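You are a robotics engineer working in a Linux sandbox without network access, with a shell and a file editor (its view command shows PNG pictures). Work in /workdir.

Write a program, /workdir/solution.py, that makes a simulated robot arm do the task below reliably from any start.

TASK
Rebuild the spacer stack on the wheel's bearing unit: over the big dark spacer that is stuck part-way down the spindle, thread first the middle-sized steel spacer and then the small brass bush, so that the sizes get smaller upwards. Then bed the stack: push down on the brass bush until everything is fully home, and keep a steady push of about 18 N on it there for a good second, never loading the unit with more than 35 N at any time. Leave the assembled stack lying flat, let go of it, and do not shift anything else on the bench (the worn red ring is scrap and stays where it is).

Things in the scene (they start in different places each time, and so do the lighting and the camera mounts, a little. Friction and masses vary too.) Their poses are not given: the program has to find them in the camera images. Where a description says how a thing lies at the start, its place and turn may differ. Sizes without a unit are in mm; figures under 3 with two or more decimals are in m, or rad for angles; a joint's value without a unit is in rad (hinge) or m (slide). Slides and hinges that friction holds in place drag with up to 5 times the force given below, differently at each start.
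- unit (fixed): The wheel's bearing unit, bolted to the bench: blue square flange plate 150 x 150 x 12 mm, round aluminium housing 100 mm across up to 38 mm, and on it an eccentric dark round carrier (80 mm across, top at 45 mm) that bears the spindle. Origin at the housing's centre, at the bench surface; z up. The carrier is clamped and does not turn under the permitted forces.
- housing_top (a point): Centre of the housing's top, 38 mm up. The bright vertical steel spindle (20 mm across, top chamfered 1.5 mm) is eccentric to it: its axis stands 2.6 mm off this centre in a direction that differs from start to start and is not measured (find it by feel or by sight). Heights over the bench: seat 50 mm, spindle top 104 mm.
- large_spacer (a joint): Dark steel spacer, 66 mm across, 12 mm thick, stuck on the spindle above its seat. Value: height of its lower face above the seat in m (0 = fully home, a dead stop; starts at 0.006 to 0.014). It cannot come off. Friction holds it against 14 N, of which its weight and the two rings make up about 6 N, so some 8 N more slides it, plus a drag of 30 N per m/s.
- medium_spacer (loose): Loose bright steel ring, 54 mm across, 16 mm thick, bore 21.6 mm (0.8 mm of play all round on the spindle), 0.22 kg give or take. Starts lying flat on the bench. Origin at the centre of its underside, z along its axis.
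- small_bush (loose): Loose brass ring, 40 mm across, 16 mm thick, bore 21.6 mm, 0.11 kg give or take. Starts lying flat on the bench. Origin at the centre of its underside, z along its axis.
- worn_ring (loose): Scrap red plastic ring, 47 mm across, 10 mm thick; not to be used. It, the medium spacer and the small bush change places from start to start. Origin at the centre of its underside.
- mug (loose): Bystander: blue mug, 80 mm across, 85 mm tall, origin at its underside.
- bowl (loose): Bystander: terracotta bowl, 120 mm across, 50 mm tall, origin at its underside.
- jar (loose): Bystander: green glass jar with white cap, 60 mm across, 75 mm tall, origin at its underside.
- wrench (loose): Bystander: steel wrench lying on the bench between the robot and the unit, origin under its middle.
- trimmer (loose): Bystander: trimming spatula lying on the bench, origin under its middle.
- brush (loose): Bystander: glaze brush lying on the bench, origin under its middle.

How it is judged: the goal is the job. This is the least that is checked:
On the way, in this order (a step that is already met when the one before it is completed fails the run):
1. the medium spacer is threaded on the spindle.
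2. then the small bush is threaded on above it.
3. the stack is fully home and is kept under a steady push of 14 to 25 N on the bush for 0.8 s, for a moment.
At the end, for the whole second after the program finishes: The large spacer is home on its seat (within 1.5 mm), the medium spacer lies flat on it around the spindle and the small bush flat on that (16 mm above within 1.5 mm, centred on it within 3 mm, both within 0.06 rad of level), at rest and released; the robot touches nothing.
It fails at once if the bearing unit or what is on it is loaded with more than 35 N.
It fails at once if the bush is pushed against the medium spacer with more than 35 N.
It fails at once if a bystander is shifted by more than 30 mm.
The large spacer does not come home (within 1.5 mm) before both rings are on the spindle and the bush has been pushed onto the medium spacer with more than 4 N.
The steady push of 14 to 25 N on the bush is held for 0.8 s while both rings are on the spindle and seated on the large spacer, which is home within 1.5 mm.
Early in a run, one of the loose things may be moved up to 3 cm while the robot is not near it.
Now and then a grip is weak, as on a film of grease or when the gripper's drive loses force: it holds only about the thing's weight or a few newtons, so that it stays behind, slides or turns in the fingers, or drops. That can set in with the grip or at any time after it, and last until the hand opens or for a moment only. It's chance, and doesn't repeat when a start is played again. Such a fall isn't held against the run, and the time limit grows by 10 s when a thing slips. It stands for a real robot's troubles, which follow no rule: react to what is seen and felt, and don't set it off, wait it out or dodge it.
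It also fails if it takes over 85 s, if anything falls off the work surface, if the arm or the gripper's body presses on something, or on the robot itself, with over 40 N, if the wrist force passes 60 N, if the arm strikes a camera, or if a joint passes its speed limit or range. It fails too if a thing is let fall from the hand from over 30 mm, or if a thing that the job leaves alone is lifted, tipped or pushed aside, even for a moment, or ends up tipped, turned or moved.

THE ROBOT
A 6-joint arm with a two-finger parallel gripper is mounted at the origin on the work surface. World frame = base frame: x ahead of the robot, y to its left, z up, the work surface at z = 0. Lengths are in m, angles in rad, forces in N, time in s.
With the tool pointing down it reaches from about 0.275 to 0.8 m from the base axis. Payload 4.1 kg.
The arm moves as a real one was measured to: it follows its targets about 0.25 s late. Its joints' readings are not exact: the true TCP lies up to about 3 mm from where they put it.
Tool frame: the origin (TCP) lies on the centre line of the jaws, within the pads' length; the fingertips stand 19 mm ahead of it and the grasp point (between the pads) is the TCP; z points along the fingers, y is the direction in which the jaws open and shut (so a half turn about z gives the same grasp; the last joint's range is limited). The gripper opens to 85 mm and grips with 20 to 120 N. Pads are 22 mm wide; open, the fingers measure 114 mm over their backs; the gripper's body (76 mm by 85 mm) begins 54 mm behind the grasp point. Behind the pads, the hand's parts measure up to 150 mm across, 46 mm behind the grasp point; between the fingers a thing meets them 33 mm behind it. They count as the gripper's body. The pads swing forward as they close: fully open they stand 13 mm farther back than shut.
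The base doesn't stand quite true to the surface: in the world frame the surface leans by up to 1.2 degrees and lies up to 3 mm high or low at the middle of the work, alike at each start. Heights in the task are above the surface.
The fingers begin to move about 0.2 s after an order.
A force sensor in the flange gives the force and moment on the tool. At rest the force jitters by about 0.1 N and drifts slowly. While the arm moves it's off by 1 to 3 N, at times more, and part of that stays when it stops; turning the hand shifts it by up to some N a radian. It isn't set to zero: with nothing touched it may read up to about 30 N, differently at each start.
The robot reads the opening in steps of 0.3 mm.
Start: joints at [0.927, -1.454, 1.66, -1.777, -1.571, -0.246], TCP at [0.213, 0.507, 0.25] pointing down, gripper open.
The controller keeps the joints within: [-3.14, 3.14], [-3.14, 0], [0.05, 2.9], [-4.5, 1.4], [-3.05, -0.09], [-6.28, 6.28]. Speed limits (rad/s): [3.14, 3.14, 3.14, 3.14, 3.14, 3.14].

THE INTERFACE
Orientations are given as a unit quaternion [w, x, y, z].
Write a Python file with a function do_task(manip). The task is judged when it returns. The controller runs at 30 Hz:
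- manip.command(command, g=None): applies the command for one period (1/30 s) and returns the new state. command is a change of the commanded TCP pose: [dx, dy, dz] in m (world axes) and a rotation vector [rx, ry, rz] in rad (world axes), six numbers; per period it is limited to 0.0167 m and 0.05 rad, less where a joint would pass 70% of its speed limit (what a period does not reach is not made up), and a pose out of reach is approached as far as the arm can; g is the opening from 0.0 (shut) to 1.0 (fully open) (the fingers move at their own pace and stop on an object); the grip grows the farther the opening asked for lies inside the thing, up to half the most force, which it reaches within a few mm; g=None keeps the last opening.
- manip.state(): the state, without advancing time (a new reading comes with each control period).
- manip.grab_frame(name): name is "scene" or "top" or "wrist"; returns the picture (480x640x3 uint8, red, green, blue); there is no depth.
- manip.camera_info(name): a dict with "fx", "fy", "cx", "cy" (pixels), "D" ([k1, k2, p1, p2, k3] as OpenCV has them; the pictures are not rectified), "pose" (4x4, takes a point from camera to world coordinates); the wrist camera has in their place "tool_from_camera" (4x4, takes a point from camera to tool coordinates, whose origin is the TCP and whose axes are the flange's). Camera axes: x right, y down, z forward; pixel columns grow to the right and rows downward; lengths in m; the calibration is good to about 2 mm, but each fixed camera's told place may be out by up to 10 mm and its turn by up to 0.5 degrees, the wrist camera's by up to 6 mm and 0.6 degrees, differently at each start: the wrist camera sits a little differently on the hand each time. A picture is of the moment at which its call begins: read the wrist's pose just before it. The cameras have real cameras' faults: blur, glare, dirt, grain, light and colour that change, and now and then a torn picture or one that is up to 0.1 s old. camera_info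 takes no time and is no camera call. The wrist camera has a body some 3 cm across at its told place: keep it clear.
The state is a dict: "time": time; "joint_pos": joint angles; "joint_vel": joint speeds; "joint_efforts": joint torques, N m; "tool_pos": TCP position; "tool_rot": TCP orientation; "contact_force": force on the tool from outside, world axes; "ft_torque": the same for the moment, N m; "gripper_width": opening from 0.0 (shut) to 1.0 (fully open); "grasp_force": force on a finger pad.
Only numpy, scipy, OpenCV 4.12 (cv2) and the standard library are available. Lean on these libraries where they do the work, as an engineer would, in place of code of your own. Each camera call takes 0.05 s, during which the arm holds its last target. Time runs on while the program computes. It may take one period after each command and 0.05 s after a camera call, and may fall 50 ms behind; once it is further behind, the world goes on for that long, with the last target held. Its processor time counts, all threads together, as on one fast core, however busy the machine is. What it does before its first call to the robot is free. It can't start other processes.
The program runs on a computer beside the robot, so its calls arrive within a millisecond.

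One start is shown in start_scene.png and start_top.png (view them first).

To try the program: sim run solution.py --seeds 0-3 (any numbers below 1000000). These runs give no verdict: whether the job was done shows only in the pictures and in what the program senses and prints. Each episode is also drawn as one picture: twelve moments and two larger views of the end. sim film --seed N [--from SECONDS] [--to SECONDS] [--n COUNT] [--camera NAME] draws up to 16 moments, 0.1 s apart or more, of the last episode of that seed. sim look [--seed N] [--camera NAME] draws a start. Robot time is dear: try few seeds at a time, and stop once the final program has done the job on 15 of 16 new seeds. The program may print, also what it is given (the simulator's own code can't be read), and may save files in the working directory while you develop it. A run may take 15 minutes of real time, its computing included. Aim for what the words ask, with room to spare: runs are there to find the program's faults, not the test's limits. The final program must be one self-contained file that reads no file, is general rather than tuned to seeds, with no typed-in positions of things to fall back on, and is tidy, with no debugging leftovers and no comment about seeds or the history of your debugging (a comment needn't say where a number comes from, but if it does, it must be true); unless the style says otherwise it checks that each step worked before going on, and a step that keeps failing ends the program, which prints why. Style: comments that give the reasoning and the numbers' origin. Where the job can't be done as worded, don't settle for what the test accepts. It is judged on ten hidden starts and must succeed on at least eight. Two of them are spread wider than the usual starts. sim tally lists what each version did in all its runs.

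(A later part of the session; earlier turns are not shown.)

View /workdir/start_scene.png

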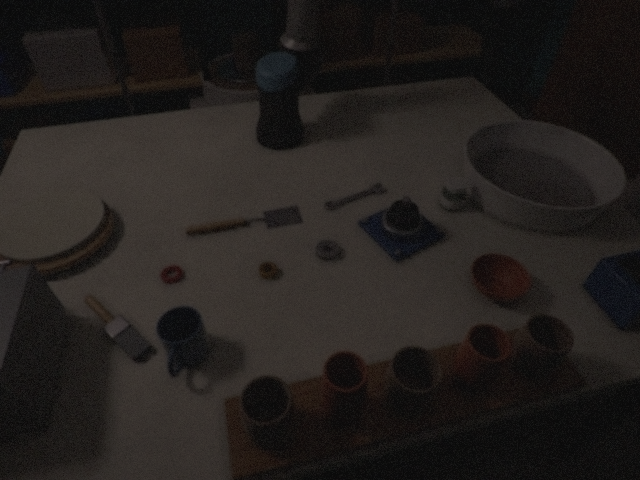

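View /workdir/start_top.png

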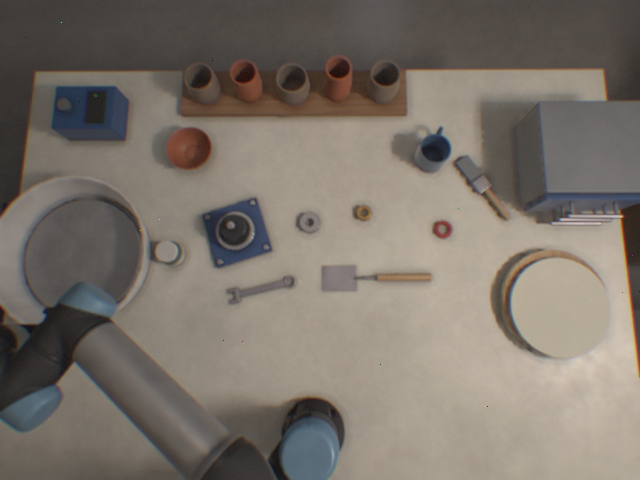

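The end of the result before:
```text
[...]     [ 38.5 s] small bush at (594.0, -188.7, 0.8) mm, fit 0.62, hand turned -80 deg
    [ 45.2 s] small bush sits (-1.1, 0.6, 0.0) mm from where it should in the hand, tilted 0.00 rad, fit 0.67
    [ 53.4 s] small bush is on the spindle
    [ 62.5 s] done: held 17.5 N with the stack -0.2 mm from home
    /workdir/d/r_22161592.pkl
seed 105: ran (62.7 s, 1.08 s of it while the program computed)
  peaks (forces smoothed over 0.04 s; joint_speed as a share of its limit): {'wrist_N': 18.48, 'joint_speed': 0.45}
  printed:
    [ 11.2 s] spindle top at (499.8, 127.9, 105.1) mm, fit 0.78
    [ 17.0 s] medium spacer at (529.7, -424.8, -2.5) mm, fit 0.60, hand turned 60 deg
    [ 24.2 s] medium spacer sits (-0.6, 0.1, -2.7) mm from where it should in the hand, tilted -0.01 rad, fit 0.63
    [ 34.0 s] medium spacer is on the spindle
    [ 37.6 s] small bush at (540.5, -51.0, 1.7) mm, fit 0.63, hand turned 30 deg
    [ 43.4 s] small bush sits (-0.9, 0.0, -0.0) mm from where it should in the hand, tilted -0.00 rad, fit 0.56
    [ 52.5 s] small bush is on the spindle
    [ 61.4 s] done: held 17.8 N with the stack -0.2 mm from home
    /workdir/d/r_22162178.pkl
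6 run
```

```bash
cd /workdir; cat > t12.py <<'E'
from dv import *
import glob,os
for f in sorted(glob.glob('d/r_*'),key=os.path.getmtime)[-6:]:
    o,vs=load(f); L=o['L']; sp=o['spindle']; F=L[:,7:10]; n=np.linalg.norm(F,axis=1); print(f)
    on=(n>4.5)&(L[:,0]>9)&((F[:,2]>3)|(n>7)); idx=np.flatnonzero(on)
    for g in np.split(idx,np.flatnonzero(np.diff(idx)>12)+1):
        k=g[n[g].argmax()]; at='unit' if np.linalg.norm(L[k,4:6]-sp[:2])<.02 else 'away'
        print(f'   {L[g[0],0]:.1f}-{L[g[-1],0]:.1f} {at} z={L[g[0],6]*1e3:.1f}->{L[g[-1],6]*1e3:.1f} open {L[k,13]*1e3:.0f} peak',F[k],f'median {np.median(F[g,2]):.1f}', f'in 15..21: {((F[g,2]>15)&(F[g,2]<21)).sum()/30:.1f}s' if len(g)>60 else '')
E
python3 t12.py; ls pics | tail -8
```

```bash
cd /workdir; cp $(ls pics/film_*_101.png) m.png; sed -n 340,575p solution.py
```

View /workdir/m.png

```text
d/r_22154371.pkl
   9.0-9.4 unit z=129.3->128.7 open 0 peak [ 9.1  -5.97 -1.35] median -1.3 
   10.4-10.6 unit z=123.4->123.4 open 0 peak [-9.53  1.83 18.55] median 11.9 
   16.7-16.9 away z=11.9->12.0 open 66 peak [-10.13   1.99  19.85] median 13.5 
   17.4-17.7 away z=17.1->17.8 open 53 peak [-8.86  2.79 27.25] median 6.5 
   25.0-25.1 unit z=90.7->90.7 open 52 peak [-1.78  0.8   8.36] median 6.4 
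   35.7-35.8 away z=14.6->14.7 open 52 peak [-7.52  3.9  20.36] median 13.7 
   36.4-36.5 away z=18.8->19.3 open 39 peak [-2.12  1.03 10.39] median 5.2 
   43.2-43.3 unit z=108.5->108.5 open 37 peak [-1.96  0.62  9.43] median 8.6 
   50.4-55.3 unit z=122.9->113.2 open 25 peak [-3.72  1.06 18.67] median 8.8 in 15..21: 1.6s
d/r_22154869.pkl
   9.0-9.5 unit z=137.1->136.4 open 0 peak [  6.62 -10.56  -5.13] median -4.9 
   11.4-11.5 unit z=124.9->124.9 open 0 peak [-3.94 -0.15  8.7 ] median 6.7 
   19.0-19.2 away z=12.1->12.1 open 66 peak [-5.99  0.96  9.28] median 6.5 
   19.7-19.7 away z=17.3->17.3 open 53 peak [ 2.65  5.49 13.01] median 13.0 
   27.6-27.6 unit z=93.2->93.2 open 51 peak [-1.17  0.36  5.83] median 5.0 
   39.4-39.5 away z=13.2->13.2 open 52 peak [-5.86  3.26  9.91] median 6.7 
   40.1-40.1 away z=17.3->17.3 open 39 peak [-2.89  0.91 13.72] median 13.7 
   48.0-48.1 unit z=111.0->111.0 open 38 peak [-1.41  0.64  5.39] median 5.0 
   55.0-60.8 unit z=125.5->114.7 open 25 peak [-1.14 -0.3  17.81] median 8.8 in 15..21: 1.8s
d/r_22154991.pkl
   9.0-9.5 unit z=135.6->134.7 open 0 peak [ 0.75 -1.46 10.22] median 9.6 
   11.4-11.6 unit z=123.0->123.1 open 0 peak [-8.03  2.02 17.27] median 12.2 
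   17.3-17.4 away z=11.9->12.0 open 66 peak [-6.84  1.66 14.39] median 10.5 
   18.0-18.3 away z=17.3->18.0 open 53 peak [-4.39  2.71 23.98] median 5.4 
   26.0-26.2 unit z=87.6->87.6 open 52 peak [-2.31  1.29  9.31] median 7.7 
   36.9-37.1 away z=13.8->13.9 open 52 peak [-5.02  2.88 10.62] median 6.9 
   45.6-45.7 unit z=105.2->105.2 open 37 peak [-1.59  1.28 10.07] median 7.7 
   53.2-57.6 unit z=119.7->112.9 open 25 peak [-2.43  1.42 18.73] median 9.1 in 15..21: 1.6s
d/r_22157023.pkl
   9.0-9.2 unit z=137.4->137.3 open 0 peak [ 12.84 -14.41  -3.35] median -3.2 
   11.3-11.5 unit z=124.4->124.4 open 0 peak [-7.37 -0.93 13.65] median 9.1 
   19.5-19.7 away z=11.0->11.0 open 66 peak [-5.42  2.14 10.48] median 7.2 
   20.2-20.2 away z=16.1->16.1 open 53 peak [ 3.08  5.19 13.93] median 13.9 
   30.3-30.4 away z=11.0->11.0 open 66 peak [-5.37  2.46  9.12] median 6.9 
   33.4-33.7 away z=139.0->138.9 open 51 peak [-0.92  6.79 -2.71] median -3.1 
   38.8-38.9 unit z=95.2->95.2 open 51 peak [-1.42  0.23  6.88] median 5.9 
   49.9-50.1 away z=13.8->13.9 open 52 peak [-8.78  5.12 23.41] median 15.8 
   50.7-50.8 away z=17.9->18.4 open 39 peak [-4.01  1.96 17.34] median 5.2 
   57.6-57.7 unit z=113.1->113.0 open 38 peak [-0.9  -0.18  6.44] median 5.3 
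   64.2-70.1 unit z=127.6->114.3 open 25 peak [-2.89  0.14 17.77] median 8.5 in 15..21: 1.7s
d/r_22161592.pkl
   9.0-9.4 unit z=136.6->136.4 open 0 peak [ 0.54 -7.88  7.59] median 7.1 
   11.4-11.6 unit z=124.2->124.2 open 0 peak [-7.22  0.09 12.59] median 8.6 
   19.8-19.9 away z=8.5->8.6 open 66 peak [-3.53  5.16 16.54] median 11.2 
   20.5-20.8 away z=13.7->14.4 open 53 peak [-3.45  6.31 25.37] median 4.6 
   29.2-29.2 unit z=93.6->93.6 open 52 peak [-1.89  0.54  6.46] median 5.4 
   41.2-41.4 away z=14.4->14.4 open 52 peak [-5.44  2.18 12.28] median 9.0 
   41.9-41.9 away z=18.5->18.5 open 39 peak [-1.61  0.58 13.62] median 13.6 
   49.2-49.3 unit z=111.5->111.5 open 38 peak [-0.86  0.34  6.86] median 6.0 
   56.0-61.6 unit z=126.1->114.1 open 25 peak [-1.22  0.27 17.96] median 8.2 in 15..21: 1.7s
d/r_22162178.pkl
   9.0-9.2 unit z=135.5->135.4 open 0 peak [ 6.75 -1.4   5.72] median 5.7 
   11.1-11.3 unit z=124.1->124.2 open 0 peak [-8.56 -0.77 16.39] median 10.1 
   19.6-19.7 away z=8.7->8.7 open 66 peak [-4.97  3.28  9.95] median 7.7 
   20.3-20.3 away z=13.9->13.9 open 53 peak [ 0.88 -0.33 11.69] median 11.7 
   29.7-29.8 unit z=91.8->91.8 open 50 peak [-1.53  0.5   7.23] median 5.9 
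   40.2-40.4 away z=15.5->15.5 open 52 peak [-8.75  1.15 19.67] median 12.8 
   40.9-41.0 away z=19.6->20.0 open 39 peak [-4.88  1.3  17.2 ] median 6.6 
   48.3-48.4 unit z=107.1->107.1 open 38 peak [-1.53 -0.7   7.11] median 6.3 
   55.7-60.4 unit z=121.7->114.0 open 25 peak [-2.92  0.33 18.12] median 9.1 in 15..21: 1.7s
film_8_9.png
look_1.png
look_2.png
look_3.png
look_4.png
look_5.png
look_6.png
look_7.png
```

```text
        right_colour = (np.abs(red_green) < 0.17) & (np.abs(green_blue + 0.05) < 0.2)
    # The visible hole is a little smaller than the bore, as the bore's wall shows.
    score = np.sqrt(plan.circle(ring.radius) * plan.circle(BORE - 0.0008)) * right_colour
    if spindle is not None:     # the spindle in the large spacer looks much like a steel ring
        score *= plan.distance_to(spindle) > HOUSING_R
    return plan.peaks(score * (plan.distance_to(centre) < farthest), 0.25, count)


# ---------------------------------------------------------------- fitting circles to edges

ANGLES = np.linspace(0, 2 * np.pi, 48, endpoint=False)
RADIAL = np.stack([np.cos(ANGLES), np.sin(ANGLES), 0 * ANGLES], axis=-1)
TANGENT = np.cross(UP, RADIAL)


def find_edges(view, points, tangents, reach):
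    """The strongest edge within reach (pixels) across the outline at each model point.

    Returns the edges' pixels, the outline's normals, and weights that fall to 0 for faint edges.
    """
    pixels = view.project(points)
    along = view.project(points + 1e-4 * tangents) - pixels
    along /= np.linalg.norm(along, axis=1, keepdims=True)
    normals = along[:, ::-1] * [1, -1]
    offsets = np.arange(-reach - 1, reach + 1.01, 0.125)
    across = pixels[:, None] + offsets[:, None] * normals[:, None]
    profile = sum(view.sample(across + shift * along[:, None]) for shift in (-1, 0, 1)) / 3
    slope = np.linalg.norm(profile[:, 12:] - profile[:, :-12], axis=2)      # over 1.5 pixels
    offsets = offsets[7:-7]
    inner = slope[:, 1:-1]
    crests = inner * ((inner >= slope[:, :-2]) & (inner > slope[:, 2:]))
    best = (crests * np.exp(-0.5 * (offsets / reach) ** 2)).argmax(axis=1)
    contrast = crests[np.arange(len(best)), best] / (profile.mean(axis=(1, 2)) + 10)
    return pixels + offsets[best, None] * normals, normals, contrast / (contrast + 0.08)


def fit_outline(views, outline, start, spread, reaches):
    """Adjust parameters until outline(parameters, view) lies on the edges in all views.

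    outline returns points, tangents and which points are visible. spread is how far each
    parameter is expected to lie from start. Returns the parameters and the share of the
    outline that has an edge on it.
    """
    start, spread = np.asarray(start, float), np.asarray(spread, float)
    scaled = np.zeros(len(start))

    def match(reach):
        matches = []
        for view in views:
            points, tangents, seen = outline(start + scaled * spread, view)
            matches.append((view, seen, *find_edges(view, points[seen], tangents[seen], reach)))
        return matches

    def misses(values, matches):
        parts = []
        for view, seen, edges, normals, _ in matches:
            points = outline(start + values * spread, view)[0][seen]
            parts.append(((view.project(points) - edges) * normals).sum(axis=1))
        return np.concatenate(parts)

    for reach in reaches:
        matches = match(reach)
        strength = np.concatenate([m[-1] for m in matches])
        # Edges far off the model (shadows, glare) count for less: Cauchy weights.
        weights = strength / np.sqrt(1 + (misses(scaled, matches) / (0.4 * reach)) ** 2)
        scaled = least_squares(lambda v: np.r_[weights * misses(v, matches), v], scaled,
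                               method="lm", max_nfev=2 * len(start) + 3).x
    on_edge = np.exp(-0.5 * (misses(scaled, matches) / 0.7) ** 2)
    return start + scaled * spread, float(np.mean(strength * on_edge))


def ring_outline(ring, jaws=None):
    """The rims of a ring that the camera can see; jaws is the pads' direction if it is held.

    A ring's pose is its underside's centre and its tilts about world x and y.
    """
    local = np.concatenate([radius * RADIAL + z * UP for z in (THICK - BEVEL, BEVEL)
                            for radius in (ring.radius - BEVEL, BORE + BEVEL)])
    tangents = np.tile(TANGENT, (4, 1))
    # The pads give by 1.5 mm each and hide the ring's flanks.
    free = True if jaws is None else np.abs(local @ jaws) < ring.radius - 0.003

    def outline(pose, view):
        turn = Rotation.from_rotvec([pose[3], pose[4], 0.0]).as_matrix()
        eye = (view.eye - pose[:3]) @ turn
        outer_wall = RADIAL @ eye > ring.radius + 0.1 * eye[2]
        at_top = BORE * RADIAL + (eye - BORE * RADIAL) * (THICK - 2 * BEVEL) / eye[2]
        through_bore = np.linalg.norm(at_top[:, :2], axis=1) < BORE - 0.001
        seen = np.r_[np.ones(2 * len(RADIAL), bool), outer_wall, through_bore] & free
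        return local @ turn.T + pose[:3], tangents @ turn.T, seen

    return outline


def fit_ring(views, ring, start, height=0.005, tilt=0.01, jaws=None):
    """A ring's pose and the fit's quality; height and tilt say how unsure start is in these."""
    return fit_outline(views, ring_outline(ring, jaws), start, [0.005, 0.005, height, tilt, tilt],
                       (4, 2.5, 1.5, 1.5))


def best_fit(fits):
    return max(fits, key=lambda fit: fit[1])


def unit_outline(spindle, housing, eye):
    """Rims of the housing, the carrier and the spindle's tip; spindle is the centre of its top."""
    bench = spindle[2] - SPINDLE_Z
    rims = [(at_height(housing, bench + HOUSING_Z), HOUSING_R),
            (at_height(housing, bench + CARRIER_Z), CARRIER_R),
            (spindle, SPINDLE_R)]
    points = np.concatenate([centre + (radius - BEVEL) * RADIAL for centre, radius in rims])
    # Where the camera sees a wall under a rim, the rim is not the outline and is left out.
    seen = np.concatenate([RADIAL @ (eye - centre) < radius for centre, radius in rims])
    # So is whatever the large spacer may hide.
    depth = bench + LARGE_TOP + STUCK_MAX - points[:, 2:]
    crossing = points + (eye - points) * depth / (eye[2] - points[:, 2:])
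    hidden = np.linalg.norm(crossing[:, :2] - spindle[:2], axis=1) < LARGE_R + 0.001
    return points, np.tile(TANGENT, (3, 1)), seen & ~(hidden & (depth[:, 0] > 0))


def fit_unit(views, told_mount, near):
    """Fit the spindle's top and the camera's mount to wrist views of the unit.

    The first two views are from nearly straight above, with different turns of the hand.
    The mount's height along the hand cannot be told from the unit's height, and stays as told.
    """
    def mount(values):
        return pose_matrix(Rotation.from_rotvec(values[7:]), [*values[5:7], 0.0]) @ told_mount

    def outline(values, view):
        view.pose = view.tool @ mount(values)
        return unit_outline(values[:3], values[3:5], view.eye)

    # The edge fit needs a start within a few pixels. The camera's offset turns with the hand
    # and the housing does not, so the two places where it seems to be give both.
    for view in views[:2]:
        view.pose = view.tool @ told_mount
    seems = [spot_unit(view, near, 0.11, 0.001)[:2] for view in views[:2]]
    turns = [view.tool[:2, :2] for view in views[:2]]
    offset = np.linalg.solve(turns[0] - turns[1], seems[1] - seems[0])
    housing = seems[1] + turns[1] @ offset
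    # The mount's spreads are about half of the task's bounds of 6 mm and 0.6 degrees.
    values, quality = fit_outline(views, outline, np.r_[housing, SPINDLE_Z, housing, offset, 0, 0, 0],
                                  [0.01] * 5 + [0.003] * 2 + [0.005] * 3, (7, 6, 4, 3, 2, 1.5, 1.5))
    return values[:3], mount(values), quality


def grasp_yaw(view, ring, top, spindle):
    """The turn of the hand that keeps it farthest from the ring's neighbours.

    The view is from straight above the ring, so whatever stands near leans outwards in it and
    its foot shows where it really is.
    """
    plan = Plan(view, top - 0.012 * UP, 0.17, 0.002)
    red_green = plan.tint[..., 0] - plan.tint[..., 1]
    green_blue = plan.tint[..., 1] - plan.tint[..., 2]
    coloured = np.clip(np.hypot(red_green, green_blue) / 0.15 - 0.7, 0, 1)
    from_spindle = plan.distance_to(spindle)
    # Grey tools show only by their edges. So do shadows, above all the ring's own, close to it.
    beyond = plan.distance_to(top) - ring.radius
    low = (coloured * (beyond > 0.005) + 0.5 * plan.edges ** 2 * np.clip(beyond / 0.012 - 0.4, 0, 1)
           + 5 * (from_spindle < HOUSING_R + 0.005))
    # Of the things among the rings only the mug reaches up to the knuckles. Its inside is what
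    # shows as blue, so blue places (the unit's flange aside) are traced up to its rim's height.
    mug = coloured * (red_green + green_blue < -0.1) * (from_spindle > 0.115)
    shrink = 1 - MUG_Z / (view.eye[2] - top[2] + THICK)
    at_rim = view.eye + shrink * (plan.points - view.eye)

    def nearness(points, yaw, half_width, half_span, fade):
        """1 under a rectangle about the ring, fading outside it."""
        along, across = (np.abs((points - top) @ heading(a)) for a in (yaw, yaw + np.pi / 2))
        return np.exp(-np.hypot(np.maximum(along - half_width, 0),
                                np.maximum(across - half_span, 0)) / fade)

    def cost(yaw):
        # Task: a finger is 14.5 mm thick, and the knuckles measure 150 mm across.
        fingers = nearness(plan.points, yaw, 0.013, ring.radius + JAW_GAP + 0.0145, 0.006)
        knuckles = nearness(at_rim, yaw, 0.020, 0.075, 0.008)
        return (low * fingers).sum() + (mug * knuckles).sum() + 3 * abs(yaw)    # turning takes time

    return min(np.radians(np.arange(-90, 90, 10)), key=cost)


# ---------------------------------------------------------------- the job

class Job:
    def __init__(self, manip):
        self.arm = Arm(manip)
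        self.mount = np.array(manip.camera_info("wrist")["tool_from_camera"])
        self.spindle = None         # centre of the spindle's top, as the arm's readings have it
        self.hints = {}             # ring -> places where it may lie, best first
        self.dropped = set()        # rings that may no longer lie flat on the bench

    @property
    def bench(self):
        return self.spindle[2] - SPINDLE_Z

    def look(self):
        self.arm.settle()
        return View(self.arm, "wrist", self.mount)

    def look_down_on(self, point, z, yaw=0.0, opening=None):
        """A view with the wrist camera straight above the point and the TCP at height z."""
        self.arm.move(at_height(point - hand_down(yaw).apply(self.mount[:3, 3]), z),
                      hand_down(yaw), opening=opening)
        self.arm.resync()
        return self.look()

    def overview(self, rings):
        """Search the bench in front of the robot with the top camera; returns the unit's place."""
        view = View(self.arm, "top")
        centre, half = np.array([0.53, 0.0, THICK]), (0.3, 0.55)
        unit = spot_unit(view, centre, half, 0.002) if self.spindle is None else self.spindle
        for ring in rings:
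            self.hints[ring] = [top for top, _ in spot_ring(view, ring, centre, half, 0.002, 3, unit)]
        return unit

    def survey(self, unit):
        """Find the spindle and calibrate the wrist camera on the unit."""
        arm, told = self.arm, self.mount
        for _ in range(3):
            # A view with the hand turned shows the camera's offset from the hand's axis, ...
            views = [self.look_down_on(unit, 0.20, yaw=1.3)]
            unit = spot_unit(views[0], unit, 0.11, 0.001)
            # ... and views shifted along a line, lower down, show how it is turned.
            views += [self.look_down_on(unit + shift * heading(0), 0.145, opening=0.0)
                      for shift in (0.0, -0.03, 0.035)]
            spindle, mount, quality = fit_unit(views, told, unit)
            if quality > 0.55:      # right fits gave over 0.7 in trials, a wrong one 0.4
                break
        else:
            raise Failure("the wrist camera cannot make out the spindle")
        self.mount = mount

        # The camera's height may be 6 mm out, so the shut fingertips feel for the spindle's top.
        expected = spindle[2] + tip_reach(0.0)
```

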